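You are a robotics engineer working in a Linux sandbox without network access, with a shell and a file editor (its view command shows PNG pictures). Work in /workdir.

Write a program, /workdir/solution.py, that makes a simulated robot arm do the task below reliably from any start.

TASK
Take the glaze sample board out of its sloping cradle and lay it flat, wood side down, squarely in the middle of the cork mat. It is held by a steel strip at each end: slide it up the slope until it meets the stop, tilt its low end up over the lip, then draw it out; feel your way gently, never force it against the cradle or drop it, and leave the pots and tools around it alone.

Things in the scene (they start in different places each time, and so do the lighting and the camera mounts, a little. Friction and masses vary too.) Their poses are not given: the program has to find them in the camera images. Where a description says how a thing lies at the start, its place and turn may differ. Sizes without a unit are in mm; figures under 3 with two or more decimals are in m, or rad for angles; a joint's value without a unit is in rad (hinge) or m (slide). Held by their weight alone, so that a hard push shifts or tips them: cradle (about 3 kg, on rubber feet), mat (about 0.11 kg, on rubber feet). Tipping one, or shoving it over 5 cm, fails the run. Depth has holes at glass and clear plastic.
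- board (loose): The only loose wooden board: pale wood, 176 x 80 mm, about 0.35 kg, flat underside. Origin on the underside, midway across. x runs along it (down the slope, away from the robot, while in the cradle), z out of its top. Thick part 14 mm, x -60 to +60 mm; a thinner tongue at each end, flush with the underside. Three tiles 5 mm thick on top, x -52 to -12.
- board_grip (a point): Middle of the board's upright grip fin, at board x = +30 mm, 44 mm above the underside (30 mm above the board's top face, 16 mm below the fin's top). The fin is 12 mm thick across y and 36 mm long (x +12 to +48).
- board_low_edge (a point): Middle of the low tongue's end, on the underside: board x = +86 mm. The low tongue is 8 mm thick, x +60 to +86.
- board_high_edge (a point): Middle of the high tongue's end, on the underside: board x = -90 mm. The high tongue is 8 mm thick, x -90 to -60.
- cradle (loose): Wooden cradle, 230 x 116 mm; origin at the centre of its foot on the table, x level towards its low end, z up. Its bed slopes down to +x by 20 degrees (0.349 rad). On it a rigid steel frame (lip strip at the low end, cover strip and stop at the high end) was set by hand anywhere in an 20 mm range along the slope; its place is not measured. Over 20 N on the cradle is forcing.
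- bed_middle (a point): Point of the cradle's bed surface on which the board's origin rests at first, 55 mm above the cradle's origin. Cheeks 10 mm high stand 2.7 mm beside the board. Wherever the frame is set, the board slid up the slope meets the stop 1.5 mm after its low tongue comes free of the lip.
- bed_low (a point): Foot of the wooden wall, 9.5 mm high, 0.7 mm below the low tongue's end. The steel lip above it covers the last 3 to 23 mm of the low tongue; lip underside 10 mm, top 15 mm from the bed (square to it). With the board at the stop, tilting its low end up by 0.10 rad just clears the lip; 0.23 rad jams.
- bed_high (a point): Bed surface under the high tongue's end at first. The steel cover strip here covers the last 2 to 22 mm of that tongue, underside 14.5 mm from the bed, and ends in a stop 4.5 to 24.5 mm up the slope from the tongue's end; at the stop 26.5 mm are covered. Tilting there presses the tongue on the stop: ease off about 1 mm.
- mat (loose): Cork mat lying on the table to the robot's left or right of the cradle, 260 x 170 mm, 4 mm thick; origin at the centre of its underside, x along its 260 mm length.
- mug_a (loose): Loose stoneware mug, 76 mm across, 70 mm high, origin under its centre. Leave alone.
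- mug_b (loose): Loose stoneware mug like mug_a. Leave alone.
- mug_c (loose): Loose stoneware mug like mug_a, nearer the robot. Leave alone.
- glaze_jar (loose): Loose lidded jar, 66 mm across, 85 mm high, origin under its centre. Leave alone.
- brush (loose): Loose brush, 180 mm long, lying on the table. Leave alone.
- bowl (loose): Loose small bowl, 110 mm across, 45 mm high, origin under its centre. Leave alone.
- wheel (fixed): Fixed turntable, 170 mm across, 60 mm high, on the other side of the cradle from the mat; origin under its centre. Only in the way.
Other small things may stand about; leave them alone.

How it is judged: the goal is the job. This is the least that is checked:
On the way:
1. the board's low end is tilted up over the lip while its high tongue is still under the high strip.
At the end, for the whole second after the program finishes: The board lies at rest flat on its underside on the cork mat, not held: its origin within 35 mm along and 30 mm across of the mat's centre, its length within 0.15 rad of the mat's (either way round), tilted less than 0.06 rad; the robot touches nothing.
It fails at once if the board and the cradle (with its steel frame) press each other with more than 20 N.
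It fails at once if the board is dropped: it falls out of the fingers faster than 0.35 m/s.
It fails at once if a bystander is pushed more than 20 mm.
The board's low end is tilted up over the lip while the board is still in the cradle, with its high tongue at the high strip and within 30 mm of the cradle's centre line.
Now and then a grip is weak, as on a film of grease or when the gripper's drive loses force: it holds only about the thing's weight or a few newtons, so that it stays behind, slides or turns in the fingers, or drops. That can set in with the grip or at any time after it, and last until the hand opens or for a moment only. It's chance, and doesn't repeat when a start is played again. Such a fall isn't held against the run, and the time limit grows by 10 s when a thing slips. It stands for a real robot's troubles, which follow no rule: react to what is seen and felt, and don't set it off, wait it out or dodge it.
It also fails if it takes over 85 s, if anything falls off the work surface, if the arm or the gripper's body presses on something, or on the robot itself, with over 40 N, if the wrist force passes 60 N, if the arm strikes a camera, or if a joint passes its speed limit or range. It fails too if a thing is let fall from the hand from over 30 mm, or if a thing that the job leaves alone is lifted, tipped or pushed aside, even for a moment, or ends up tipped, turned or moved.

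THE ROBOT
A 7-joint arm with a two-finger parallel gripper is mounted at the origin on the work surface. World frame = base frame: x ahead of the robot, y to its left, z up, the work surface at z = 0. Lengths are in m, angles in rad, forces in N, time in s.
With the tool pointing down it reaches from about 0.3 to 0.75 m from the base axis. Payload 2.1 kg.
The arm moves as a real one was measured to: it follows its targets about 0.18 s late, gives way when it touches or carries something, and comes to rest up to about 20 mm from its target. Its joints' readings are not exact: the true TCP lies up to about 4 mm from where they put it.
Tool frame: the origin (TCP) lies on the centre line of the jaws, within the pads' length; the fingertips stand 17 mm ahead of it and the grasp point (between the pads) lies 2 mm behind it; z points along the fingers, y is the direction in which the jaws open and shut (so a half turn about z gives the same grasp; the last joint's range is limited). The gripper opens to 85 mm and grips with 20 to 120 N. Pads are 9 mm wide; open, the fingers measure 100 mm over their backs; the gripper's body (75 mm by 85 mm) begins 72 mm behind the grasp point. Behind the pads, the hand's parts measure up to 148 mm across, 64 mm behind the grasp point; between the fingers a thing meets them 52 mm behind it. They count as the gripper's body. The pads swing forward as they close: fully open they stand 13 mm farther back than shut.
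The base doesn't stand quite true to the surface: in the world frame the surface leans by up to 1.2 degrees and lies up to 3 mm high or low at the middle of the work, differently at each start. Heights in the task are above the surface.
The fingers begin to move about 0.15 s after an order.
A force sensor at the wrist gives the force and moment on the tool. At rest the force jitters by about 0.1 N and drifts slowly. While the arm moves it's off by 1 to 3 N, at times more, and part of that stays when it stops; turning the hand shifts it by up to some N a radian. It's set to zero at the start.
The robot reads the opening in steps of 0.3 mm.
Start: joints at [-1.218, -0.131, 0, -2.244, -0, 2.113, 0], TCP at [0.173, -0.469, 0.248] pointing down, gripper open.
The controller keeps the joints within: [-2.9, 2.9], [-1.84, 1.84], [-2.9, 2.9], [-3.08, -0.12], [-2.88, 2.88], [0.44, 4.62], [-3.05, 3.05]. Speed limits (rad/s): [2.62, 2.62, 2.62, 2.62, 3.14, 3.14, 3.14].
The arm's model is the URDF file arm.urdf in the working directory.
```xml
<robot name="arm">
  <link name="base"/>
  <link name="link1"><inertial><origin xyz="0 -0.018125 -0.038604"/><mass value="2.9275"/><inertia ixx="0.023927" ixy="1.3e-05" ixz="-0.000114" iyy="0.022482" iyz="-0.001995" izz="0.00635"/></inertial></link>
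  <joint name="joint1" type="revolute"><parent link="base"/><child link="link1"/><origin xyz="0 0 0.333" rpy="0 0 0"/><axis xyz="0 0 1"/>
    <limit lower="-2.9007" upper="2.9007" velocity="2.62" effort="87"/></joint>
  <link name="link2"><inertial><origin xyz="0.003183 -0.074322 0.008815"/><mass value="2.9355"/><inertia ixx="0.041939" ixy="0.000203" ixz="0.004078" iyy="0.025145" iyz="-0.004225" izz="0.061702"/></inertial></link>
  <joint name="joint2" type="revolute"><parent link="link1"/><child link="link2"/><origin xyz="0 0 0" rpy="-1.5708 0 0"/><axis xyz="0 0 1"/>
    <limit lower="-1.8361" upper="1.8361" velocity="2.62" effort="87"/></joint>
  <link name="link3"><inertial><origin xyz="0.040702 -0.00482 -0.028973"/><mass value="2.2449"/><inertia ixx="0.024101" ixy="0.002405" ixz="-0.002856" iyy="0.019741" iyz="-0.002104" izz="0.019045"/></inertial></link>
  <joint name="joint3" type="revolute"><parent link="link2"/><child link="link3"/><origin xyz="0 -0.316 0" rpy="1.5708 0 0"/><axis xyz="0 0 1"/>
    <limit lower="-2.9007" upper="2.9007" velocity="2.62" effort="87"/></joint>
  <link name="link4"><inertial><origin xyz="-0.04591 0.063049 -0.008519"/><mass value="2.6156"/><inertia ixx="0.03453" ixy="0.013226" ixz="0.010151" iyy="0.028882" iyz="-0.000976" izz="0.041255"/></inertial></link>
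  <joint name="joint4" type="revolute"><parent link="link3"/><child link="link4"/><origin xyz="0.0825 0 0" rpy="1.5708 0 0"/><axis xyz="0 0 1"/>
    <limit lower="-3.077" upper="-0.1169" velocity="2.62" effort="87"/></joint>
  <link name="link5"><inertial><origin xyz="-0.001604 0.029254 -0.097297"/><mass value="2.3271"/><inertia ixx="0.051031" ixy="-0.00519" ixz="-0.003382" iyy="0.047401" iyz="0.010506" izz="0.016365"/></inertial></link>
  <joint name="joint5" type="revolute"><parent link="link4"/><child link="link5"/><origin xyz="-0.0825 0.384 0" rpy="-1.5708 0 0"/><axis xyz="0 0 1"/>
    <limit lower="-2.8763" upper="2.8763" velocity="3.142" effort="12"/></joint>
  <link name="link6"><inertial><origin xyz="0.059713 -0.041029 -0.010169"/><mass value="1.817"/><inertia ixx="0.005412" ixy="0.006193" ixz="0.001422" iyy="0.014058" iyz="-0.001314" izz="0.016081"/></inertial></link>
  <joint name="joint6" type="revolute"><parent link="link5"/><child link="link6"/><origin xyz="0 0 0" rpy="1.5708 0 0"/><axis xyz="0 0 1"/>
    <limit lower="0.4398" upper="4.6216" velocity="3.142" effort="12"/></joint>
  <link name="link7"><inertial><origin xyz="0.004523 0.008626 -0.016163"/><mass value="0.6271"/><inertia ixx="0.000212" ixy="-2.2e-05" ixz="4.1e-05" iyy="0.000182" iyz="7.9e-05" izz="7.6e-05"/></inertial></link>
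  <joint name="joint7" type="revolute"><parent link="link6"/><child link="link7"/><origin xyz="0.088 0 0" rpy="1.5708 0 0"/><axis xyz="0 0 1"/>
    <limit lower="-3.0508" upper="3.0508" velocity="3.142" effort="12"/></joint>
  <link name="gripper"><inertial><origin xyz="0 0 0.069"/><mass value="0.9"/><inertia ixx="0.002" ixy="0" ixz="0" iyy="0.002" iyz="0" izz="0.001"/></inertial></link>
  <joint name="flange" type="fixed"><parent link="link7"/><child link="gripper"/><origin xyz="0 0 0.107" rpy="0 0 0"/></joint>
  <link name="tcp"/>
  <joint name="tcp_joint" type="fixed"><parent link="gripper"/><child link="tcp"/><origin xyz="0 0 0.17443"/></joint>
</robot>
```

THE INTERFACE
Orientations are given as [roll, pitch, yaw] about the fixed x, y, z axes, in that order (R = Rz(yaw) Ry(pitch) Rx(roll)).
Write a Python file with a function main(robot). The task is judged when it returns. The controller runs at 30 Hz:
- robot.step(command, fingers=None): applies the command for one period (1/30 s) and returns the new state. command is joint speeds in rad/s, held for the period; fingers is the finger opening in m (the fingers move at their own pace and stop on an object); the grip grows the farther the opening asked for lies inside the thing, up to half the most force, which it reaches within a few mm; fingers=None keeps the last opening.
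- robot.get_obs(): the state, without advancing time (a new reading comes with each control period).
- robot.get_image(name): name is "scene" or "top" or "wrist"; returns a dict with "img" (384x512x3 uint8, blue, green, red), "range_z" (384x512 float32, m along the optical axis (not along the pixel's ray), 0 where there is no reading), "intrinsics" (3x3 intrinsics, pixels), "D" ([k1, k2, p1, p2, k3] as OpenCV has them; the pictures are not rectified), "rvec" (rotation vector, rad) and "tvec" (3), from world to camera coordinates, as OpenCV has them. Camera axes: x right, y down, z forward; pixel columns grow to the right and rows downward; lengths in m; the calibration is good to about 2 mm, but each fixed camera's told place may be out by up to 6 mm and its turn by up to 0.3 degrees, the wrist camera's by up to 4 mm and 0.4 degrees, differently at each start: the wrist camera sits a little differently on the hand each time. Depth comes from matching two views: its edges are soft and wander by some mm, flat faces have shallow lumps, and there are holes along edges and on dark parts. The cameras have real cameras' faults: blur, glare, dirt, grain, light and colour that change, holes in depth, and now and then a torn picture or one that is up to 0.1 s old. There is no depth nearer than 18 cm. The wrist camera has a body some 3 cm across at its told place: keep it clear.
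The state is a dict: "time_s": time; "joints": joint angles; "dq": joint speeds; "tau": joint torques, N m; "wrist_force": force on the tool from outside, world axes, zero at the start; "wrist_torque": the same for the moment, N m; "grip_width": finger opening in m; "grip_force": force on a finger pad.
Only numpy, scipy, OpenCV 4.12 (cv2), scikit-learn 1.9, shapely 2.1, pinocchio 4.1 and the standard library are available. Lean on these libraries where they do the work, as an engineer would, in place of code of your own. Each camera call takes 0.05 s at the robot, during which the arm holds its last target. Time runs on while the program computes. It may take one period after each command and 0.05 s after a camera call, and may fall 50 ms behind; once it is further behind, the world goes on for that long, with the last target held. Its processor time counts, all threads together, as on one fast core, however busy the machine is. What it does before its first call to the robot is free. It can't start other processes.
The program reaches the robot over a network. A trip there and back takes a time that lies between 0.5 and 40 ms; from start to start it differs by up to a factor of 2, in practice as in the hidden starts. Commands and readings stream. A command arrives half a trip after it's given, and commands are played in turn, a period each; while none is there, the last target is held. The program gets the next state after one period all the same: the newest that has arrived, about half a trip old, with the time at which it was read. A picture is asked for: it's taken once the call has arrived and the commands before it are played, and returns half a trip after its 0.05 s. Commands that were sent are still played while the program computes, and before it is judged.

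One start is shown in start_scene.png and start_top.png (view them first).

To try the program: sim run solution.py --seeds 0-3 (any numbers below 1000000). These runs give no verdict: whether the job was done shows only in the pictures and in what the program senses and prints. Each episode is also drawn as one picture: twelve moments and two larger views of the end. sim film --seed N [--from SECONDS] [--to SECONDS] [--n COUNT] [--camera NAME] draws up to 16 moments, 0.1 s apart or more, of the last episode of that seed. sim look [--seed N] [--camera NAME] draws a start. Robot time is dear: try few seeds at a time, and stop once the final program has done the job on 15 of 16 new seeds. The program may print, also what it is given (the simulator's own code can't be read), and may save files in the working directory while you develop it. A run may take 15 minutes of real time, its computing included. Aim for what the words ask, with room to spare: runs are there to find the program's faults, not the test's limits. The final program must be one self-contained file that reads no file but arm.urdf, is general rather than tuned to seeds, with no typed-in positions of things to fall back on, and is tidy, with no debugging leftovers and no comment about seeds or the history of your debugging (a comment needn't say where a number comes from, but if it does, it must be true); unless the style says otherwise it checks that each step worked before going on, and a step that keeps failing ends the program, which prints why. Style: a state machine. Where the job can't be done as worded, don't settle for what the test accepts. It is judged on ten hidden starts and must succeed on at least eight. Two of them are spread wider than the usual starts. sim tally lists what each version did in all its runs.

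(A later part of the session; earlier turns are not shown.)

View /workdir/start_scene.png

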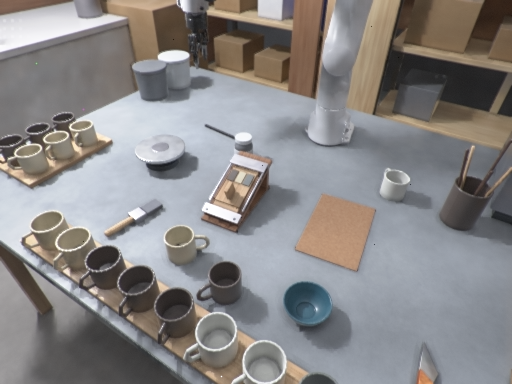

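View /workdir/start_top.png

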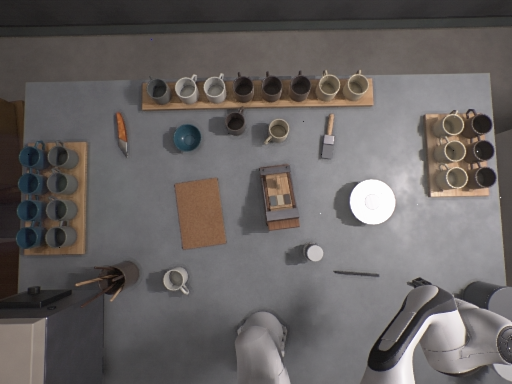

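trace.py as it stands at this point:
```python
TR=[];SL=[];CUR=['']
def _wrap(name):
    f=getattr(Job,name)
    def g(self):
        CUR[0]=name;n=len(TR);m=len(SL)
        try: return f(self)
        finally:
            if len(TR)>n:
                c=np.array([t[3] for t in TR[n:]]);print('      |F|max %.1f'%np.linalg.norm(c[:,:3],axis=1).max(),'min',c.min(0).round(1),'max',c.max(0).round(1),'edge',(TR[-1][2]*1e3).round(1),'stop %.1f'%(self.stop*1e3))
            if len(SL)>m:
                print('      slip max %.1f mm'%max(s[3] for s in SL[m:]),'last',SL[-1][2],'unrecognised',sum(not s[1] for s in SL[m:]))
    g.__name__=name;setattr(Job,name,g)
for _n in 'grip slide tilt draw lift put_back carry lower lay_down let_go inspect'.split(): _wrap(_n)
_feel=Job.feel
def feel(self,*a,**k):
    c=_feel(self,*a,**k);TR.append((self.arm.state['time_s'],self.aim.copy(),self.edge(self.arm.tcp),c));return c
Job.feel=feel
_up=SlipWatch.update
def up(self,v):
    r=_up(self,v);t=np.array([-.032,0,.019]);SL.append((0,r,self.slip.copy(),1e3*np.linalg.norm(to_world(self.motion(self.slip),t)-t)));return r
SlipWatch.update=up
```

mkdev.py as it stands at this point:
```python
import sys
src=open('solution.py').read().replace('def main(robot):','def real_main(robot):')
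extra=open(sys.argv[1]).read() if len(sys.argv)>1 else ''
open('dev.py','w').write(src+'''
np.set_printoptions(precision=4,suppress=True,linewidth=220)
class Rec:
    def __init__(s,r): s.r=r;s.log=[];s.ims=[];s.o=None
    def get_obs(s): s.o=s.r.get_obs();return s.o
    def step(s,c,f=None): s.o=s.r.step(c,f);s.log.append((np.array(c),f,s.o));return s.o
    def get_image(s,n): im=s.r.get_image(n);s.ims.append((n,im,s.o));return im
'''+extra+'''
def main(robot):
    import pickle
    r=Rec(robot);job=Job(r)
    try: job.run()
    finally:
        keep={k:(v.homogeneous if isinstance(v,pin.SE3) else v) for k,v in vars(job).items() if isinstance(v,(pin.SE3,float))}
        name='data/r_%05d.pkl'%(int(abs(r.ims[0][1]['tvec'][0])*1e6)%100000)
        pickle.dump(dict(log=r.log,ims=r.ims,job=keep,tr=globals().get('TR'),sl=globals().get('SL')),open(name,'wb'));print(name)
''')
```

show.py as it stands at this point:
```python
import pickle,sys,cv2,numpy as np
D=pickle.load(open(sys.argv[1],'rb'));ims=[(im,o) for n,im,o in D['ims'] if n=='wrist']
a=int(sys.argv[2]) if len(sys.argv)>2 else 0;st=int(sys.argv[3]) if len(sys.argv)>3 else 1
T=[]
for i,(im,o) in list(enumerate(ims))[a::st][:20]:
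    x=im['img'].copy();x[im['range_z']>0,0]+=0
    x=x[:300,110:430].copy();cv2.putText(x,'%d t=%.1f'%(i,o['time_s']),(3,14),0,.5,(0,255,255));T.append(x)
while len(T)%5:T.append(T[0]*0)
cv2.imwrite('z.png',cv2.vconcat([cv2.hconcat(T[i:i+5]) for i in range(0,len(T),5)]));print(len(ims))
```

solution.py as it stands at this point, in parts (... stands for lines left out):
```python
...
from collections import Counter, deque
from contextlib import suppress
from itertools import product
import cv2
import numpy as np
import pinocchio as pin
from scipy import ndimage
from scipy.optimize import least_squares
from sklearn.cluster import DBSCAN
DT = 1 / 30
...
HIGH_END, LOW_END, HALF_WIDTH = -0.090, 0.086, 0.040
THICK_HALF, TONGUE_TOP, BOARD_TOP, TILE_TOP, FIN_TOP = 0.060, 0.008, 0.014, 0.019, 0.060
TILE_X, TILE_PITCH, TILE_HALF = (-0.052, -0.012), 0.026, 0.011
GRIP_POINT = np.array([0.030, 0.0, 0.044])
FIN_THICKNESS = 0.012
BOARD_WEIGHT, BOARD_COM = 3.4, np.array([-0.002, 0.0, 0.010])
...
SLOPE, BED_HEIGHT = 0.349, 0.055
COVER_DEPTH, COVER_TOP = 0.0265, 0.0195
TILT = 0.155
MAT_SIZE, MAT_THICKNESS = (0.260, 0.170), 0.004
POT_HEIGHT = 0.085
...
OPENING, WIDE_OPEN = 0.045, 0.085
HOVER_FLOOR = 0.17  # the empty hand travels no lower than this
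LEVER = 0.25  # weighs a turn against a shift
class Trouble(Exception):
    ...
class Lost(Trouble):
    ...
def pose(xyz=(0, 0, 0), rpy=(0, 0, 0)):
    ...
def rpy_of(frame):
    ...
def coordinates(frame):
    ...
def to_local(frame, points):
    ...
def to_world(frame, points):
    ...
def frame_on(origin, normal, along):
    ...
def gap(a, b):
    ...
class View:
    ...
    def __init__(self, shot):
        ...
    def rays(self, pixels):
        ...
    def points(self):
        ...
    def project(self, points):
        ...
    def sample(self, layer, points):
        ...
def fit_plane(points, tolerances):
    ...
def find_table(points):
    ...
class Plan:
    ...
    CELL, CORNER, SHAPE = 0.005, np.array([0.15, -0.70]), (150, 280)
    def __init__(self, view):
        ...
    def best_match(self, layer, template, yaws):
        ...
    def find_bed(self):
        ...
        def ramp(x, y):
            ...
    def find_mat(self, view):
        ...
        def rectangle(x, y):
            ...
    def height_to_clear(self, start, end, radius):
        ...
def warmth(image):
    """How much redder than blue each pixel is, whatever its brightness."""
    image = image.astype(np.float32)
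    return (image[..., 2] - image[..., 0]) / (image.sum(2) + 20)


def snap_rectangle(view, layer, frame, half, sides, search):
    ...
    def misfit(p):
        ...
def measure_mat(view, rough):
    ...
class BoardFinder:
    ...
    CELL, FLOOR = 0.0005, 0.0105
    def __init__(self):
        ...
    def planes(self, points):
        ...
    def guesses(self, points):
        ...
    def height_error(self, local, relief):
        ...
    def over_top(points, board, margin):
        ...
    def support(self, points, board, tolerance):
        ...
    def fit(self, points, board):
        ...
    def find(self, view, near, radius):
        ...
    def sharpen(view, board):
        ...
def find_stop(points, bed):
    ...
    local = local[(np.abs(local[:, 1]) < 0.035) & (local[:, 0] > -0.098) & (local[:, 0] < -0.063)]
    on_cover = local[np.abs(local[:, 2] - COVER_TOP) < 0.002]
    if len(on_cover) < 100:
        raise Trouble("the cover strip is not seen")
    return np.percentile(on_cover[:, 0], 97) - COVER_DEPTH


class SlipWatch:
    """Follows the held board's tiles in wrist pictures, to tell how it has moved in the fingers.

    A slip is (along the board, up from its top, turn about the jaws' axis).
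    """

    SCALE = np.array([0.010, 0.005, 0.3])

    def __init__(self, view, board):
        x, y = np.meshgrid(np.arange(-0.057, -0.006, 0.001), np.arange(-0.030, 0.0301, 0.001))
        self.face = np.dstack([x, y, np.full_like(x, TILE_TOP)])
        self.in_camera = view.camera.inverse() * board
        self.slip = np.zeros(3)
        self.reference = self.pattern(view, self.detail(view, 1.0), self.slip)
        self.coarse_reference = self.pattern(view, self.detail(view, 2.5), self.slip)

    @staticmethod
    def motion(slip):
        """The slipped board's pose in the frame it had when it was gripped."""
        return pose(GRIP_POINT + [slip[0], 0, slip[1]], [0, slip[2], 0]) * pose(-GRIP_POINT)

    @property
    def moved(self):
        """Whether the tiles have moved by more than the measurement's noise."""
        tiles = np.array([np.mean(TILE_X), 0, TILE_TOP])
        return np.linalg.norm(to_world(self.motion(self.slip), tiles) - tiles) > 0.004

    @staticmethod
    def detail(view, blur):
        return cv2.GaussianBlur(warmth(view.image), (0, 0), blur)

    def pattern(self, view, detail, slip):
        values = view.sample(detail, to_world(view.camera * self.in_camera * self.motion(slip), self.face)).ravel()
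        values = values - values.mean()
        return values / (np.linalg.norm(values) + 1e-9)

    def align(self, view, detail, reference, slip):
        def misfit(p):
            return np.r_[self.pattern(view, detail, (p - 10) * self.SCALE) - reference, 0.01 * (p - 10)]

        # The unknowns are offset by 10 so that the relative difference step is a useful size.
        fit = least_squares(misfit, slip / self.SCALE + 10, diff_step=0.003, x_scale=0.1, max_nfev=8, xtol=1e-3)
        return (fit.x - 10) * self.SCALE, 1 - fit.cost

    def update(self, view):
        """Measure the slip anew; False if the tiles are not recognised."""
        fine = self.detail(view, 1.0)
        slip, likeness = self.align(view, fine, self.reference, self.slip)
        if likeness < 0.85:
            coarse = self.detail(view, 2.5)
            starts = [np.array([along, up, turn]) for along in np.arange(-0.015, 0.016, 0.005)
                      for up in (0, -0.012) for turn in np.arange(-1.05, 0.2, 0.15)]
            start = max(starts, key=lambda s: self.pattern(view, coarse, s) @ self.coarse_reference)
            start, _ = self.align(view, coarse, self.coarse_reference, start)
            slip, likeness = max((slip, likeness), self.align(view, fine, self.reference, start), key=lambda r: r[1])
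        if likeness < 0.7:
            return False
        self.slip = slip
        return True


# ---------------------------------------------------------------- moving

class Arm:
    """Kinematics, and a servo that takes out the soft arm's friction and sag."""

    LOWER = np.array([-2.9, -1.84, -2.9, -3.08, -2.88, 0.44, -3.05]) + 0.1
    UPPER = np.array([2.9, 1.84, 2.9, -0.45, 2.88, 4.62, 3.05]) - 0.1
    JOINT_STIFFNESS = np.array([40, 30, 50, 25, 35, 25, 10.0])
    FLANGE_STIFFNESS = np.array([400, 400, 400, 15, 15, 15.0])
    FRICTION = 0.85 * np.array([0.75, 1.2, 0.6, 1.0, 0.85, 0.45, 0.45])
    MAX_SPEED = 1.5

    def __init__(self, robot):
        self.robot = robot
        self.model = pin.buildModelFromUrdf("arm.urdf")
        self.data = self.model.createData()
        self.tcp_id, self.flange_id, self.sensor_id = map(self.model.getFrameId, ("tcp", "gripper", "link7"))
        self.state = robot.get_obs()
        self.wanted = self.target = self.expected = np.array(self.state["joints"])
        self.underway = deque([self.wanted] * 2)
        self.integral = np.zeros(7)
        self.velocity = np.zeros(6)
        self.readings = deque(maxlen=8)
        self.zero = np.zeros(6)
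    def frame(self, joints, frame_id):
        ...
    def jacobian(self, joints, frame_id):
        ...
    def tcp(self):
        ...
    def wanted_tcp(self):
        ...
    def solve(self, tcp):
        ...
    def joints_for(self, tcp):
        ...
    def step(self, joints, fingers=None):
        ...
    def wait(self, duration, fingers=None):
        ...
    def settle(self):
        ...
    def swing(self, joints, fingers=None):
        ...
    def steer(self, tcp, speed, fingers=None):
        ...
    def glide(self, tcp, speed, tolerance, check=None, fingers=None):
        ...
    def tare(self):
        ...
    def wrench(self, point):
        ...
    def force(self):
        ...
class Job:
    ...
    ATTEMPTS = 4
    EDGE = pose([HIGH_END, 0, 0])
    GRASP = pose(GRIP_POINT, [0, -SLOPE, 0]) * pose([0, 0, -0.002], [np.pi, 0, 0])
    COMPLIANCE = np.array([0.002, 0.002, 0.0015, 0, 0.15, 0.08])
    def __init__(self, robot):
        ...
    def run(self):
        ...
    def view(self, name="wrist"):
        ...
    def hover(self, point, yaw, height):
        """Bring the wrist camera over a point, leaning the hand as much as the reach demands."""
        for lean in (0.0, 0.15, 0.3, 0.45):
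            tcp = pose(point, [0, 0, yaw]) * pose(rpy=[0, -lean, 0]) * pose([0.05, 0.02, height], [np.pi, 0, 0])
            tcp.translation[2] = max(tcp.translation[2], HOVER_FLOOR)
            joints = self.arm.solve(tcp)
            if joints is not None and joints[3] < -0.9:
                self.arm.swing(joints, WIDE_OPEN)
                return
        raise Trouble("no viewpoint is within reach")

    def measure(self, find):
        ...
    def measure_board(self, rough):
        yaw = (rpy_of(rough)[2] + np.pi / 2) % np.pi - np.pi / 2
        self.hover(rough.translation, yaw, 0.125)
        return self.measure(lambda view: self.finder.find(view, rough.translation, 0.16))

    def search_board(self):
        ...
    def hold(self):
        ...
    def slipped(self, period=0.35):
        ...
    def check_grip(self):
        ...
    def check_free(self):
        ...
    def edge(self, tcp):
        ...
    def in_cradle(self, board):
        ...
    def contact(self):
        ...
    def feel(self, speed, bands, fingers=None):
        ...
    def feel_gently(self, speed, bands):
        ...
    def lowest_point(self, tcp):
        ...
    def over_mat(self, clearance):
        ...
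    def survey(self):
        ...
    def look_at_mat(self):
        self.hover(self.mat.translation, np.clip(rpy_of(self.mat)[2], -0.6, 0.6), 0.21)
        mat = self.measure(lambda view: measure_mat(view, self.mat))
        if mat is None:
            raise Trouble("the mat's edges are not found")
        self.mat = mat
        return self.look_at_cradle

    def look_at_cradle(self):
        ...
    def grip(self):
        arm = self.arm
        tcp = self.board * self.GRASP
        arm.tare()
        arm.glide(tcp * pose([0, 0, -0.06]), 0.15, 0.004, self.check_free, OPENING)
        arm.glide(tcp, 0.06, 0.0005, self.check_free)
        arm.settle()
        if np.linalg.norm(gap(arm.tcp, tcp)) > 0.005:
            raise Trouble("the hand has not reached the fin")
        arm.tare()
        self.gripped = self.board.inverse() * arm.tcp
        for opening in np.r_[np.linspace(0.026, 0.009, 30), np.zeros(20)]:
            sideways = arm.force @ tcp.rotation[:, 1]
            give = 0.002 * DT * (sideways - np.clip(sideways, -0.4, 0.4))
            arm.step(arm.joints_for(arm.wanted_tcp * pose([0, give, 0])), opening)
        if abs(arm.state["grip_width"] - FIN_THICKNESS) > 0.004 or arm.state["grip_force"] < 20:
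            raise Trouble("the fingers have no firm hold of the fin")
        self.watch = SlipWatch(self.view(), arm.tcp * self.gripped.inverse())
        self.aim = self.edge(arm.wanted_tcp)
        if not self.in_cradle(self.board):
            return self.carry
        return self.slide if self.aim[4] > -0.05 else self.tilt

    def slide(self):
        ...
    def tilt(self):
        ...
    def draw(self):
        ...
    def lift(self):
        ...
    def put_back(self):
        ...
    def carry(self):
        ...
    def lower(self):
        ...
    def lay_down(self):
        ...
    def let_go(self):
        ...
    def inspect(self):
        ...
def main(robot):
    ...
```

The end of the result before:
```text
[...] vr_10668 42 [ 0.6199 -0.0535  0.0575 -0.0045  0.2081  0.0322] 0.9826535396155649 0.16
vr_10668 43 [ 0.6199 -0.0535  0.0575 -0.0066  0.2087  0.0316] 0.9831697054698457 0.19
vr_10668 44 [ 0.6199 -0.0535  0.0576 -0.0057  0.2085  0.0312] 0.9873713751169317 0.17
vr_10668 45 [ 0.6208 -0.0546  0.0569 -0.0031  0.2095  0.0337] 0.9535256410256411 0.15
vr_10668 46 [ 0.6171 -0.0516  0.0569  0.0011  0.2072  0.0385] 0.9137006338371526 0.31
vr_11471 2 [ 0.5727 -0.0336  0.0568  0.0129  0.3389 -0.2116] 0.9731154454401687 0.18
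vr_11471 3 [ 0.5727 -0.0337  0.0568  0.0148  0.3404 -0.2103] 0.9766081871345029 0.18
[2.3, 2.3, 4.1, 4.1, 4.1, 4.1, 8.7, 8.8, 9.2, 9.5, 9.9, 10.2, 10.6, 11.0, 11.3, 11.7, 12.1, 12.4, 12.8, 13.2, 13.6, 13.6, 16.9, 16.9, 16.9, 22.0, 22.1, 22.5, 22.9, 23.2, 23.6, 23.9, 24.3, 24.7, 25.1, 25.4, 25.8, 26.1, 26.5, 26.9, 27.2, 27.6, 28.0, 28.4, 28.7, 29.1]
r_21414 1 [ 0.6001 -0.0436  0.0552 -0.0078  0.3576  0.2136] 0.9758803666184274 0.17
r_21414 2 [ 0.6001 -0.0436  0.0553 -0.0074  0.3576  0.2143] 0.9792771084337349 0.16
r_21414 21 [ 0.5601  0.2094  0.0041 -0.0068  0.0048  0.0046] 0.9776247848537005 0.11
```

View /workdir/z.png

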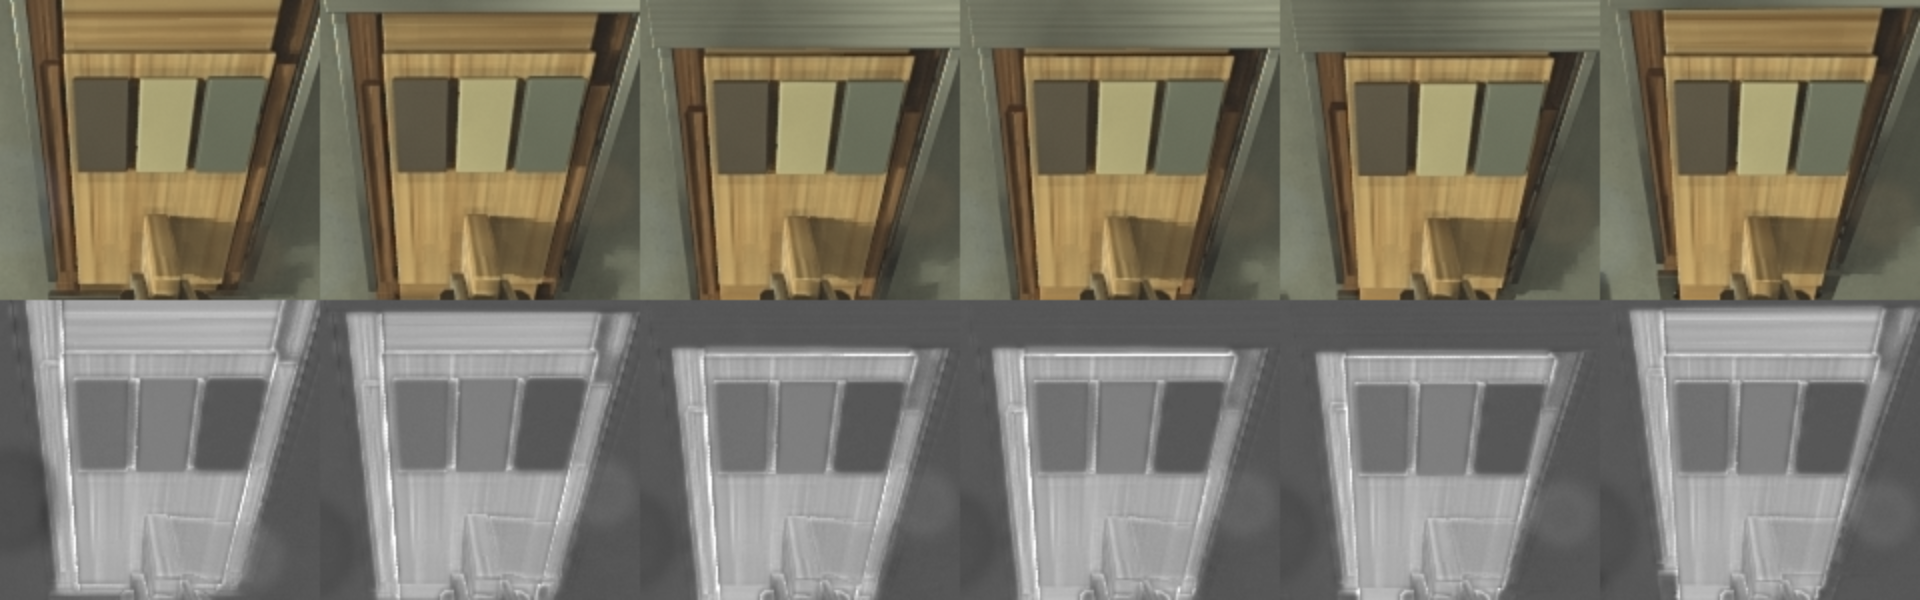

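```bash
cd /workdir; cat > t7.py <<'E'
from solution import *
import pickle,time,sys,copy
np.set_printoptions(precision=1,suppress=True,linewidth=220)
F=BoardFinder();seqs=[]
for fn,look,ref,end in (('vr_10668',2,6,41),('vr_11471',2,6,22),('vr_11471',22,25,46),('r_21414',2,5,21)):
  D=pickle.load(open('data/%s.pkl'%fn,'rb'));ims=[View(im) for n,im,o in D['ims'] if n=='wrist']
  v=ims[look];b=F.find(v,to_world(v.camera,np.array([0,-.06,.27])),.2);print('%.4f %.4f'%(rpy_of(b)[2],rpy_of(F.fit(v.points(),b))[2]));seqs.append((b,ims[ref:end]))
def f_w(v): return [cv2.GaussianBlur(warmth(v.image),(0,0),1)]
def f_wb(v):
    im=cv2.GaussianBlur(v.image.astype(np.float32),(0,0),1);return [warmth(im)]
def f_g(v,k=.06):
    im=np.log(cv2.GaussianBlur(v.image.astype(np.float32),(0,0),.7)+10)
    c=np.dstack([im.mean(2),3*(im[...,2]-im[...,0])])
    g=np.sqrt((cv2.Sobel(c,-1,1,0)**2+cv2.Sobel(c,-1,0,1)**2).sum(2))/8
    return [cv2.GaussianBlur(g/(g+k),(0,0),1)]
def f_l(v):
    im=np.log(v.image.mean(2,dtype=np.float32)+10);return [cv2.GaussianBlur(im,(0,0),.8)-cv2.GaussianBlur(im,(0,0),2)]
S=np.array([.01,.005,.3,.002])
def mot(s): return pose(GRIP_POINT+[s[0],s[3],s[1]],[0,s[2],0])*pose(-GRIP_POINT)
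for name,fe,hw,lat in (('w',f_w,.03,0),('w lat',f_w,.03,1),('wb lat',f_wb,.03,1),('wb .036',f_wb,.036,1),('g .04',f_g,.04,1),('g .04 nolat',f_g,.04,0),('wb+g',lambda v:f_wb(v)+f_g(v),.038,1),('wb+g+l',lambda v:f_wb(v)+f_g(v)+f_l(v),.038,1)):
  print(name)
  x,y=np.meshgrid(np.arange(-.057,-.004,.001),np.arange(-hw,hw+1e-4,.001));face=np.dstack([x,y,np.full_like(x,TILE_TOP)])
  for b,ims in seqs:
    C=ims[0].camera.inverse()*b
    def pat(v,L,s):
        P=to_world(v.camera*C*mot(s),face);o=[]
        for l in L:
            a=v.sample(l,P).ravel();a=a-a.mean();o.append(a/np.linalg.norm(a))
        return np.concatenate(o)/np.sqrt(len(L))
    ref=pat(ims[0],fe(ims[0]),np.zeros(4));out=[];s=np.zeros(4)
    t=np.array([-.032,0,.019]);ray=t-C.inverse().translation;ray[1]=0;ray/=np.linalg.norm(ray)
    for v in ims[1:]:
        L=fe(v);r=least_squares(lambda p:np.r_[pat(v,L,(p-10)*S)-ref,np.array([.01,.01,.01,.01 if lat else 10])*(p-10)],s/S+10,diff_step=.003,x_scale=.1,max_nfev=10,xtol=1e-4);s=(r.x-10)*S
        d=to_world(mot(s),t)-t;out.append([d@ray*1e3,np.cross(d,ray)[1]*1e3,s[2]*100,s[3]*1e3,(1-r.cost)*100])
    out=np.array(out);print('   ray',out[::2,0],'last',out[-1],'minlike %.0f'%out[:,4].min(),'pitch sd %.1f'%out[:-3,2].std())
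E
OMP_NUM_THREADS=1 python3 t7.py
```

```text
0.0266 0.0334
-0.2118 -0.2226
-0.2093 -0.2189
0.2138 0.2029
w
   ray [ 0.  -0.3 -1.1 -1.  -0.9 -0.5  0.6  0.5  0.3 -0.1  0.2 -0.7 -1.1 -1.5 -1.3  0.7  8.3] last [ 9.3  1.6 -3.4  0.  97.1] minlike 97 pitch sd 1.5
   ray [0.  0.1 0.3 0.2 0.2 0.2 1.2 1.9] last [ 1.9  4.5  0.   0.  99.7] minlike 100 pitch sd 0.4
   ray [ 0.   0.5  1.   1.9  1.2  1.2  0.6 -0.1 -0.4 -1.4] last [-1.4  0.6  3.3  0.  99.6] minlike 100 pitch sd 1.4
   ray [-0.6  0.1 -0.6  0.4  0.2 -0.8  1.1  1.9] last [ 1.9  0.2 -0.9 -0.  98.4] minlike 98 pitch sd 1.1
w lat
   ray [ 0.  -0.3 -0.7 -0.5 -0.5 -0.3  1.3  0.9  0.7  0.4  0.4 -0.4 -0.7 -1.  -0.8  1.   9.6] last [10.6  1.5 -5.2  0.3 97.1] minlike 97 pitch sd 1.4
   ray [ 0.  -0.1 -0.4 -0.5 -0.5 -0.3  1.6  2.4] last [ 2.4  4.5 -0.5  0.1 99.7] minlike 100 pitch sd 0.2
   ray [ 0.1  0.1  0.7  2.   1.3  1.3  1.1  0.5  0.6 -1.2] last [-0.7  0.6  2.6  0.1 99.7] minlike 100 pitch sd 0.9
   ray [ 0.  -1.4 -1.1 -1.9 -2.8 -2.4  1.5  0.2] last [ 0.2  0.3  1.6 -0.4 98.4] minlike 98 pitch sd 1.3
wb lat
   ray [ 0.  -0.2 -0.5 -0.5 -0.5 -0.2  1.2  0.9  0.8  0.5  0.6 -0.2 -0.5 -0.7 -0.6  1.3  9.7] last [10.7  1.6 -5.8  0.3 98.5] minlike 98 pitch sd 1.4
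   ray [ 0.  -0.1 -0.4 -0.4 -0.5 -0.3  1.6  2.7] last [ 2.7  4.5 -1.1  0.2 99.7] minlike 100 pitch sd 0.2
   ray [ 0.1  0.   0.6  2.   1.4  1.4  1.3  0.6  0.5 -1.2] last [-0.6  0.6  2.1  0.1 99.7] minlike 100 pitch sd 0.8
   ray [-0.1 -1.4 -1.  -1.7 -2.6 -2.2  1.4  0.2] last [ 0.2  0.3  2.3 -0.3 98.4] minlike 98 pitch sd 1.4
wb .036
   ray [ 0.  -0.2 -0.6 -0.4 -0.5 -0.2  1.1  0.8  0.8  0.6  0.7 -0.1 -0.3 -0.6 -0.4  1.4  9.6] last [10.5  1.6 -5.7  0.2 98.7] minlike 99 pitch sd 1.4
   ray [ 0.  -0.2 -0.4 -0.3 -0.4 -0.3  1.5  2.3] last [ 2.3  4.5 -0.5  0.1 99.8] minlike 100 pitch sd 0.2
   ray [ 0.   0.   1.   2.7  2.4  2.3  1.9  1.5  1.4 -0.1] last [ 0.2  0.6  1.   0.3 99.7] minlike 100 pitch sd 0.7
   ray [-0.3 -0.5 -0.1 -0.7 -1.  -0.9  1.   0.6] last [ 0.6  0.3  1.5 -0.2 98.1] minlike 98 pitch sd 0.9
g .04
   ray [ 0.  -0.3 -0.3 -0.2 -0.1  0.2  1.2  0.8  1.1  0.7  0.9  0.1 -0.1 -0.4 -0.1  1.6  9.1] last [10.1  1.6 -6.1  0.  99. ] minlike 99 pitch sd 1.2
   ray [ 0.  -0.1 -0.1 -0.2 -0.1 -0.1  1.6  2.4] last [ 2.4  4.5  0.6  0.1 99.5] minlike 99 pitch sd 0.2
   ray [-0.   0.1  1.5  3.   2.9  2.7  2.2  1.9  1.5  0.1] last [ 0.3  0.6  0.9  0.3 99.1] minlike 99 pitch sd 0.6
   ray [-0.1 -0.2  0.2  0.3  0.1  0.1  2.5  1.2] last [ 1.2 -0.3 -1.  -0.1 96. ] minlike 94 pitch sd 1.4
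g .04 nolat
   ray [ 0.  -0.3 -0.8 -0.8 -0.7 -0.4  0.8  0.6  0.5  0.1  0.4 -0.4 -0.7 -1.1 -0.8  1.   8.9] last [ 9.9  1.6 -5.8  0.  99. ] minlike 99 pitch sd 1.4
   ray [0.  0.  0.2 0.2 0.2 0.1 1.5 2.2] last [ 2.2  4.5  0.9  0.  99.4] minlike 99 pitch sd 0.2
   ray [-0.   0.3  1.5  2.7  2.4  2.2  1.6  1.   0.6 -0.7] last [-0.5  0.6  2.1  0.  98.9] minlike 99 pitch sd 0.8
   ray [-0.6 -0.2 -0.6  0.6  0.5 -0.1  1.9  1.5] last [ 1.5 -0.3 -1.5 -0.  95.9] minlike 94 pitch sd 0.8
wb+g
   ray [ 0.  -0.2 -0.3 -0.3 -0.3 -0.   0.9  0.6  0.9  0.7  0.7 -0.  -0.2 -0.5 -0.2  1.5  9.2] last [10.3  1.6 -6.1  0.1 98.8] minlike 99 pitch sd 1.2
   ray [ 0.  -0.2 -0.1 -0.2 -0.2 -0.1  1.6  2.4] last [ 2.4  4.5  0.4  0.1 99.5] minlike 100 pitch sd 0.2
   ray [0.  0.  1.2 2.8 2.6 2.6 2.1 1.8 1.5 0.2] last [ 0.4  0.6  0.4  0.3 99.4] minlike 99 pitch sd 0.5
   ray [-0.2 -0.3 -0.1 -0.4 -0.6 -0.5  2.1  0.6] last [ 0.6 -0.1 -0.3 -0.1 97.4] minlike 94 pitch sd 0.8
wb+g+l
   ray [ 0.  -0.1 -0.2 -0.1 -0.1  0.1  1.   0.7  1.   0.7  0.7 -0.  -0.3 -0.6 -0.4  1.3  9. ] last [10.   1.6 -6.1  0.  97.5] minlike 98 pitch sd 1.3
   ray [ 0.  -0.1 -0.2 -0.2 -0.2 -0.2  1.6  2.4] last [ 2.4  4.5  0.5  0.1 98.9] minlike 99 pitch sd 0.2
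   ray [0.  0.  1.3 2.6 2.5 2.3 1.8 1.4 1.2 0. ] last [ 0.2  0.6  1.3  0.3 98.4] minlike 98 pitch sd 0.9
   ray [-0.5 -0.4 -0.3 -0.2 -0.5 -0.4  0.5  0.8] last [ 0.8  0.   3.2 -0.2 81.7] minlike 76 pitch sd 0.6
```

```bash
cd /workdir; sim film --seed 2 --from 58.9 --to 60.4 --n 4 --camera wrist; python3 - <<'E'
import pickle,numpy as np
D=pickle.load(open('/workdir/data/vr_11471.pkl','rb'))
for a,b in((29.5,32.5),(47.5,49.5),(58.5,61)):
  for c,f,o in D['log'][::4]:
    if a<o['time_s']<b: print(round(o['time_s'],2),round(o['grip_width'],4),round(o['grip_force'],1),end=' | ')
  print()
E
```

View /workdir/pics/part_3_2.png

```text
picture: /workdir/pics/part_3_2.png
29.55 0.01 58.4 | 29.68 0.01 58.4 | 29.82 0.01 58.4 | 30.02 0.01 58.4 | 30.15 0.01 58.4 | 30.42 0.01 58.5 | 30.55 0.01 58.4 | 30.82 0.01 58.5 | 30.95 0.01 58.6 | 31.08 0.01 58.8 | 31.22 0.01 58.7 | 31.35 0.01 58.5 | 31.48 0.01 58.5 | 31.62 0.01 58.5 | 31.75 0.01 58.5 | 31.88 0.01 58.7 | 32.02 0.01 58.7 | 32.15 0.01 58.9 | 32.28 0.01 59.1 | 32.42 0.0114 16.9 | 
47.55 0.0133 0.3 | 47.68 0.0114 22.8 | 47.82 0.01 58.5 | 47.95 0.01 58.6 | 48.08 0.01 58.6 | 48.22 0.01 58.6 | 48.48 0.01 58.4 | 48.62 0.01 58.5 | 48.75 0.01 58.7 | 49.02 0.01 58.5 | 49.15 0.01 58.5 | 49.28 0.01 58.5 | 49.42 0.01 58.5 | 
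58.57 0.0133 0.0 | 58.7 0.0114 22.7 | 58.83 0.01 58.6 | 58.97 0.01 58.6 | 59.1 0.01 58.6 | 59.23 0.01 58.6 | 59.5 0.01 58.4 | 59.63 0.01 58.5 | 59.77 0.01 58.6 | 59.97 0.01 58.6 | 60.1 0.01 58.6 | 60.37 0.01 58.6 | 60.5 0.01 58.5 | 60.63 0.01 58.5 | 60.77 0.01 58.5 | 60.9 0.01 59.0 |
```

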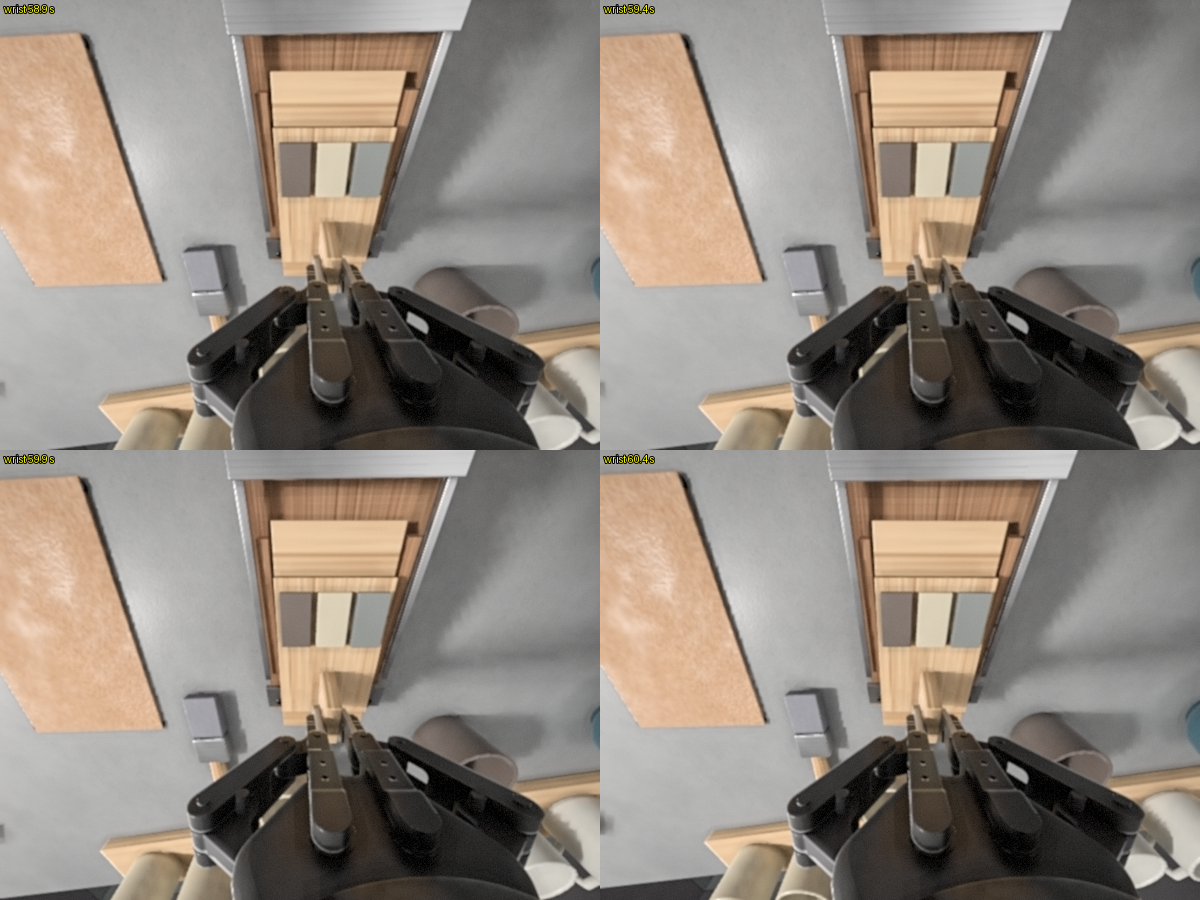

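```bash
cd /workdir; python3 - <<'E'
s=open('solution.py').read()
a=s.index('class SlipWatch');b=s.index('# ---------------------------------------------------------------- moving')
s=s[:a]+'''class SlipWatch:
    """Follows the held board's tiles in wrist pictures, to tell how it has moved in the fingers.

    A slip is (x, y, z, turn about the jaws' axis) at the grip point, in the board's axes.
    """

    SCALE = np.array([0.010, 0.002, 0.005, 0.3])
    TILES = np.array([np.mean(TILE_X), 0, TILE_TOP])

    def __init__(self, view, board):
        x, y = np.meshgrid(np.arange(-0.057, -0.004, 0.0012), np.linspace(-0.038, 0.038, 64))
        self.face = np.dstack([x, y, np.full_like(x, TILE_TOP)])
        self.in_camera = view.camera.inverse() * board
        self.slip = np.zeros(4)
        self.fine_reference = self.pattern(view, self.features(view, 1.0), self.slip)
        self.coarse_reference = self.pattern(view, self.features(view, 2.5), self.slip)

    @staticmethod
    def motion(slip):
        """The slipped board's pose in the frame it had when it was gripped."""
        return pose(GRIP_POINT + slip[:3], [0, slip[3], 0]) * pose(-GRIP_POINT)

    @property
    def shift(self):
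        """How far the tiles have moved across the camera's line of sight, and along it."""
        sight = self.TILES - self.in_camera.inverse().translation
        sight /= np.linalg.norm(sight)
        shift = to_world(self.motion(self.slip), self.TILES) - self.TILES
        return np.linalg.norm(np.cross(shift, sight)), abs(shift @ sight)

    @property
    def moved(self):
        across, along = self.shift
        return across > 0.003 or along > 0.009

    @staticmethod
    def features(view, blur):
        """Colour and edge strength: both change little with the light."""
        image = cv2.GaussianBlur(view.image.astype(np.float32), (0, 0), 0.7)
        logs = np.log(image + 10)
        tones = np.dstack([logs[..., 1], 3 * (logs[..., 2] - logs[..., 0])])
        squares = cv2.Sobel(tones, -1, 1, 0) ** 2 + cv2.Sobel(tones, -1, 0, 1) ** 2
        edges = np.sqrt(squares[..., 0] + squares[..., 1])
        return cv2.GaussianBlur(np.dstack([warmth(image), edges / (edges + 0.5)]), (0, 0), blur)

    def pattern(self, view, features, slip):
        """The features on the tiles, if the board has slipped so, as a unit vector."""
        board = view.camera * self.in_camera * self.motion(slip)
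        values = view.sample(features, to_world(board, self.face)).reshape(-1, 2).T.astype(float, order="C")
        values -= values.mean(1, keepdims=True)
        return (values / (np.sqrt(2) * np.linalg.norm(values, axis=1, keepdims=True) + 1e-9)).ravel()

    def align(self, view, features, reference, slip):
        def misfit(p):
            return np.r_[self.pattern(view, features, (p - 10) * self.SCALE) - reference, 0.015 * (p - 10)]

        # The unknowns are offset by 10 so that the relative difference step is a useful size.
        fit = least_squares(misfit, slip / self.SCALE + 10, diff_step=0.003, x_scale=0.1, max_nfev=8, xtol=5e-4)
        return (fit.x - 10) * self.SCALE, 1 - fit.cost

    def update(self, view):
        """Measure the slip anew; False if the tiles are not recognised."""
        fine = self.features(view, 1.0)
        slip, likeness = self.align(view, fine, self.fine_reference, self.slip)
        if likeness < 0.85:
            coarse = self.features(view, 2.5)
            starts = [np.array([x, 0, z, turn]) for x in np.arange(-0.015, 0.016, 0.005)
                      for z in (0, -0.012) for turn in np.arange(-1.05, 0.2, 0.2)]
            start = max(starts, key=lambda s: self.pattern(view, coarse, s) @ self.coarse_reference)
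            start, _ = self.align(view, coarse, self.coarse_reference, start)
            other = self.align(view, fine, self.fine_reference, start)
            slip, likeness = max((slip, likeness), other, key=lambda result: result[1])
        if likeness < 0.65:
            return False
        self.slip = slip
        return True


'''+s[b:]
s=s.replace('''    image = image.astype(np.float32)
    return (image[..., 2] - image[..., 0]) / (image.sum(2) + 20)''','''    blue, green, red = cv2.split(image.astype(np.float32))
    return (red - blue) / (red + green + blue + 20)''')
s=s.replace('''        """Bring the wrist camera over a point, leaning the hand as much as the reach demands."""''','''        """Bring the wrist camera over a point, leaning the hand if need be; False if out of reach."""''')
s=s.replace('''                self.arm.swing(joints, WIDE_OPEN)
                return
        raise Trouble("no viewpoint is within reach")''','''                self.arm.swing(joints, WIDE_OPEN)
                return True
        return False''')
s=s.replace('''        self.hover(rough.translation, yaw, 0.125)
        return''','''        if not self.hover(rough.translation, yaw, 0.125):
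            return None
        return''')
s=s.replace('''        self.hover(self.mat.translation, np.clip(rpy_of(self.mat)[2], -0.6, 0.6), 0.21)
''','''        if not self.hover(self.mat.translation, np.clip(rpy_of(self.mat)[2], -0.6, 0.6), 0.21):
            raise Trouble("the mat is out of reach")
''')
s=s.replace('''        return self.slide if self.aim[4] > -0.05 else self.tilt
''','''        if self.aim[4] > -0.05:
            return self.slide
        return self.tilt if self.aim[0] < self.stop + COVER_DEPTH + 0.007 else self.lift
''')
open('solution.py','w').write(s)

s=open('trace.py').read()
s=s[:s.index('def up(self')]+'''def up(self,v):
    r=_up(self,v);SL.append((CUR[0],r,self.slip.copy(),np.array(self.shift)*1e3));return r
SlipWatch.update=up
'''
s=s.replace("'      slip max %.1f mm'%max(s[3] for s in SL[m:])","'      slip max',np.max([s[3] for s in SL[m:]],0).round(1)")
open('trace.py','w').write(s)
s=open('mkdev.py').read()
s=s.replace("extra=open(sys.argv[1]).read() if len(sys.argv)>1 else ''","extra=''.join(open(a).read() for a in sys.argv[1:])")
s=s.replace("s.ims.append((n,im,s.o));return im","s.ims.append((n,im if s.o['grip_width']>.02 else dict(im,range_z=np.zeros((1,1))),s.o));return im")
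s=s.replace("        keep={k","        r.ims=[(n,dict(im,img=cv2.imencode('.png',im['img'])[1],range_z=(im['range_z']*1e4).clip(0,65535).astype(np.uint16)),o) for n,im,o in r.ims[:130]]\n        keep={k")
s=s.replace("'data/r_%05d","'data/p_%05d")
open('mkdev.py','w').write(s)
E
cat > ld.py <<'E'
import pickle,cv2,numpy as np
def load(fn):
    D=pickle.load(open(fn,'rb'))
    D['ims']=[(n,dict(im,img=cv2.imdecode(im['img'],1),range_z=im['range_z'].astype(np.float32)/1e4),o) for n,im,o in D['ims']]
    return D
E
sed -i "s/^D=pickle.load(open(sys.argv\[1\],'rb'));/from ld import load\nD=load(sys.argv[1]);/; s/;x\[im\['range_z'\]>0,0\]+=0//" show.py
cat > inject.py <<'E'
# test harness: loosen the fingers in a given state (state, delay, pad force, duration)
_st=Rec.step
def _step(s,c,f=None):
    if f is not None: s.f=f
    if not hasattr(s,'ev'): s.ev=list(EVENTS[int(abs(s.ims[0][1]['tvec'][0])*1e6)%100000]);s.on=None;s.t0=None
    t=s.o['time_s']
    if s.on is None and s.ev and CUR[0]==s.ev[0][0]:
        s.t0=s.t0 or t
        if t-s.t0>=s.ev[0][1]: s.on=s.ev.pop(0);s.t0=t;s.w=.0108;s.reached=None;print('   >>> loosening',s.on,t)
    if s.on:
        if s.f>0.005 or s.reached and t-s.reached>s.on[3]: s.on=None;s.t0=None;f=s.f;print('   >>> end',t)
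        else:
            if t-s.t0>.25 and not s.reached: s.w+=.00005
            if s.true<s.on[2] and not s.reached: s.reached=t;print('   >>> reached',t,s.w,s.true)
            f=s.w
    o=_st(s,c,f);s.true=o['grip_force']
    return dict(o,grip_force=58.) if s.on else o
Rec.step=_step
E
python3 - <<'E'
import sys;sys.path.insert(0,'/workdir')
from solution import *
import pickle,time
D=pickle.load(open('/workdir/data/r_21414.pkl','rb'));ims=[View(im) for n,im,o in D['ims'] if n=='wrist']
w=SlipWatch(ims[5],pin.SE3(D['job']['bed']));cv2.setNumThreads(1)
for v in ims[6:22:3]:
    t=time.process_time();r=w.update(v);print(r,w.slip.round(4),w.shift,time.process_time()-t)
E
cat > ev.py <<'E'
EVENTS={11471:[('lift',0,3,99)],21414:[('carry',.5,3,99)],38:[('carry',1.,3,.4)]}
E
python3 mkdev.py trace.py ev.py inject.py; sim run dev.py --seeds 0-2
```

```text
True [ 0.      0.0001 -0.      0.0037] (np.float64(0.00016646595367293291), np.float64(0.00017645516653326586)) 0.01666557000000002
True [-0.0001 -0.0001  0.0003 -0.0043] (np.float64(5.529813213321963e-05), np.float64(3.486883071319927e-05)) 0.014824909999999969
True [-0.0002 -0.0001  0.0004 -0.0005] (np.float64(7.370884500196297e-05), np.float64(0.0004666356483805379)) 0.01486900999999996
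True [-0.      0.0001 -0.0002  0.0148] (np.float64(0.00020696040574708132), np.float64(0.000838371944782922)) 0.016359229999999947
True [ 0.0004  0.0002 -0.0011 -0.0168] (np.float64(0.0001438730943344343), np.float64(0.002262640820605645)) 0.01483414999999999
False [ 0.0004  0.0002 -0.0011 -0.0168] (np.float64(0.0001438730943344343), np.float64(0.002262640820605645)) 0.06835373999999983
seed 0: ran (46.74 s, 1.36 s of it while the program computed)
  peaks (forces smoothed over 0.04 s; joint_speed as a share of its limit): {'wrist_N': 8.21, 'joint_speed': 0.51}
  printed:
      0.0 s  survey
      0.0 s  look_at_mat
      3.6 s  look_at_cradle
      5.5 s  grip
     10.2 s  slide
          |F|max 7.3 min [-2.1 -0.1  2.1 -0.1 -0.5 -0.1] max [6.8 1.  4.5 0.2 0.2 0.1] edge [-100.4    0.3    1.3   -0.9   -9.7    0.4] stop -101.7
          slip max [0.4 0.6] last [ 0.     -0.     -0.0001  0.0025] unrecognised 0
     13.5 s  tilt
          |F|max 7.7 min [ 1.4 -1.   2.1 -0.2  0.  -0.1] max [7.3 0.7 3.2 0.1 0.5 0.1] edge [ -99.4    0.8    0.8    2.8 -144.5    0.6] stop -101.7
          slip max [0.2 1.3] last [-0.0003 -0.0002  0.0005  0.0111] unrecognised 0
     16.6 s  draw
          |F|max 4.5 min [-1.9 -0.5  1.  -0.2  0.2 -0. ] max [4.1 0.7 3.  0.1 0.4 0. ] edge [ -65.     1.4    1.2    3.  -150.4    2.2] stop -101.7
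          slip max [0.2 1.6] last [ 0.0002 -0.     -0.0007  0.0157] unrecognised 0
     19.6 s  lift
          |F|max 1.4 min [-0.5  0.1 -0.9 -0.2  0.2 -0. ] max [ 1.   0.8  1.1 -0.   0.5 -0. ] edge [ -61.2    0.7   25.1    1.4 -154.2    0.9] stop -101.7
          slip max [0.1 0.5] last [ 0.0003 -0.0001 -0.0007  0.011 ] unrecognised 0
     20.8 s  carry
       >>> loosening ('carry', 1.0, 3, 0.4) 21.7833
       >>> reached 23.225 0.012199999999999992 2.110052196044734
       >>> end 23.725
          slip max [15.5 53.1] last [ 0.016  -0.002  -0.0224 -0.4174] unrecognised 2
    carry failed: the board is no longer between the fingers
     24.0 s  let_go
     25.5 s  inspect
    board from the mat's middle: 58, -99, 20 mm, turned 0.012 rad, tilted 0.240 rad
     28.0 s  grip
     34.7 s  carry
          slip max [0.9 4.2] last [-0.0016  0.0005  0.0018 -0.0962] unrecognised 0
     36.5 s  lower
          slip max [0.6 4.7] last [-0.0009  0.0001  0.0009 -0.0586] unrecognised 0
     38.0 s  lay_down
          slip max [0.5 2.6] last [-0.001   0.0001  0.001  -0.0596] unrecognised 0
     40.4 s  let_go
     42.5 s  inspect
    board from the mat's middle: -2, -2, -0 mm, turned -0.017 rad, tilted 0.002 rad
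    done: the board lies in the middle of the mat
    data/p_00038.pkl
seed 1: ran (55.37 s, 1.48 s of it while the program computed)
  peaks (forces smoothed over 0.04 s; joint_speed as a share of its limit): {'wrist_N': 8.91, 'joint_speed': 0.4}
  printed:
      0.0 s  survey
      0.0 s  look_at_mat
      3.5 s  look_at_cradle
      5.5 s  grip
     10.0 s  slide
          |F|max 7.8 min [-3.3 -0.8  2.  -0.2 -0.5 -0. ] max [7.4 1.3 4.3 0.2 0.1 0.1] edge [-103.4    2.4    0.9   -2.9   -6.4    2.3] stop -105.0
          slip max [0.3 0.5] last [-0.0004 -0.0002  0.0007 -0.0149] unrecognised 0
     13.7 s  tilt
          |F|max 8.1 min [ 1.5 -0.3  1.8 -0.1 -0.1  0. ] max [7.7 1.1 3.7 0.2 0.2 0.1] edge [-102.1    2.6    0.4   -1.3 -140.1    3.6] stop -105.0
          slip max [0.2 0.7] last [-0.0004 -0.0002  0.0007 -0.0048] unrecognised 0
     16.9 s  draw
          |F|max 4.0 min [-2.4 -0.7  0.4 -0.1 -0.2 -0. ] max [2.4 0.4 3.2 0.1 0.2 0. ] edge [ -68.4    3.4    1.2   -0.2 -151.1    3.8] stop -105.0
          slip max [0.1 1. ] last [-0.0003 -0.      0.0007 -0.0096] unrecognised 0
     19.8 s  lift
          |F|max 1.5 min [-1.3 -0.6 -0.9 -0.  -0.1 -0. ] max [-0.   0.1  0.4  0.2  0.2  0. ] edge [ -64.2    3.2   27.     0.6 -154.7    2.8] stop -105.0
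          slip max [0.2 2.6] last [ 0.      0.0001 -0.0002 -0.0358] unrecognised 0
     21.1 s  carry
       >>> loosening ('carry', 0.5, 3, 99) 21.6083
       >>> reached 22.8667 0.012149999999999992 2.8416280075907707
          slip max [0.2 2.6] last [-0.0007  0.      0.0019 -0.0469] unrecognised 2
     23.5 s  lower
          slip max [0.2 1.1] last [-0.0007  0.      0.0019 -0.0469] unrecognised 8
     25.5 s  lay_down
          slip max [0.2 1.1] last [-0.0007  0.      0.0019 -0.0469] unrecognised 2
    lay_down failed: the mat is not felt under the board
     28.9 s  let_go
       >>> end 28.8833
     31.1 s  inspect
    board from the mat's middle: 149, -69, -2 mm, turned 0.356 rad, tilted 0.038 rad
     38.7 s  grip
     43.3 s  carry
          slip max [0.3 1.1] last [ 0.0012 -0.0002 -0.0035  0.0457] unrecognised 0
     45.6 s  lower
          slip max [0.3 0.6] last [ 0.0011 -0.0002 -0.0032  0.044 ] unrecognised 0
     47.1 s  lay_down
          slip max [0.3 0.3] last [ 0.0011 -0.0002 -0.0032  0.0459] unrecognised 0
     49.3 s  let_go
     51.4 s  inspect
    board from the mat's middle: 2, -6, 0 mm, turned -0.013 rad, tilted 0.002 rad
    done: the board lies in the middle of the mat
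    data/p_21414.pkl
seed 2: ran (54.03 s, 1.06 s of it while the program computed)
  peaks (forces smoothed over 0.04 s; joint_speed as a share of its limit): {'wrist_N': 9.08, 'joint_speed': 0.28}
  printed:
      0.0 s  survey
      0.0 s  look_at_mat
      2.3 s  look_at_cradle
      4.1 s  grip
    grip failed: the fingers have no firm hold of the fin
      8.6 s  let_go
     10.5 s  inspect
    board from the mat's middle: -16, 292, 51 mm, turned -0.025 rad, tilted 0.349 rad
     11.7 s  grip
     15.9 s  slide
          |F|max 7.1 min [-2.8 -0.8  0.2 -0.1 -0.6 -0.1] max [7.1 0.5 4.6 0.1 0.1 0. ] edge [-108.8   -0.3    1.9    0.5   -5.5    3.7] stop -109.4
          slip max [0.1 0.6] last [ 0.0002  0.0001 -0.0003 -0.0044] unrecognised 0
     20.8 s  tilt
          |F|max 7.3 min [ 2.1 -1.3  0.2 -0.2 -0.  -0.1] max [7.2 0.6 3.7 0.2 0.2 0.1] edge [-107.8    0.2    1.5    2.3 -144.4   -0.7] stop -109.4
          slip max [0.2 0.8] last [ 0.0002  0.0001 -0.0004  0.0068] unrecognised 0
     24.0 s  draw
          |F|max 4.0 min [-2.4 -0.9  0.6 -0.1 -0.  -0. ] max [2.9 0.9 3.2 0.3 0.3 0.1] edge [ -72.9   -0.3    1.6    1.4 -152.    -2.2] stop -109.4
          slip max [0.3 0.7] last [-0.0009  0.0002  0.0014 -0.0349] unrecognised 0
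     27.0 s  lift
       >>> loosening ('lift', 0, 3, 99) 26.9833
          |F|max 1.2 min [-1.1 -0.5 -1.1 -0.1  0.  -0. ] max [0.  0.3 0.4 0.2 0.2 0. ] edge [ -69.3   -0.7   23.8   -0.8 -154.4   -0.5] stop -109.4
          slip max [ 3.  16.5] last [ 0.0029  0.0004 -0.0038 -0.1791] unrecognised 0
    lift failed: the board has slipped in the fingers
     28.1 s  put_back
       >>> reached 28.3167 0.012049999999999993 1.171060111373663
          |F|max 5.8 min [-2.6 -1.2 -0.1 -0.1 -0.6 -0.1] max [-0.4  1.4  5.1  0.2  0.2  0.2] edge [-69.3  -0.7  -0.5  -0.9  -5.9  -1.3] stop -109.4
     31.3 s  let_go
       >>> end 31.2833
     33.3 s  inspect
    board from the mat's middle: 25, 290, 48 mm, turned -0.032 rad, tilted 0.221 rad
     34.5 s  grip
     39.8 s  lift
          |F|max 3.7 min [-2.4 -0.3 -1.7 -0.2 -0.4 -0. ] max [0.6 0.6 2.8 0.1 0.1 0. ] edge [ -48.3   -1.1   24.5    0.9 -129.2   -3.8] stop -109.4
          slip max [0.4 0.8] last [-0.001   0.0003  0.0016 -0.0397] unrecognised 0
     41.4 s  carry
          slip max [0.2 1.8] last [ 0.0002  0.0002 -0.0004  0.0006] unrecognised 0
     44.1 s  lower
          slip max [0.4 0.4] last [-0.001   0.0002  0.0016 -0.0302] unrecognised 0
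     45.8 s  lay_down
          slip max [0.4 0.4] last [-0.0012  0.0003  0.0018 -0.038 ] unrecognised 0
     48.1 s  let_go
     50.2 s  inspect
    board from the mat's middle: 1, 0, -1 mm, turned 0.004 rad, tilted 0.003 rad
    done: the board lies in the middle of the mat
    data/p_11471.pkl
seed 0 drawn, picture: /workdir/pics/film_15_0.png
seed 1 drawn, picture: /workdir/pics/film_15_1.png
seed 2 drawn, picture: /workdir/pics/film_15_2.png
3 run
```

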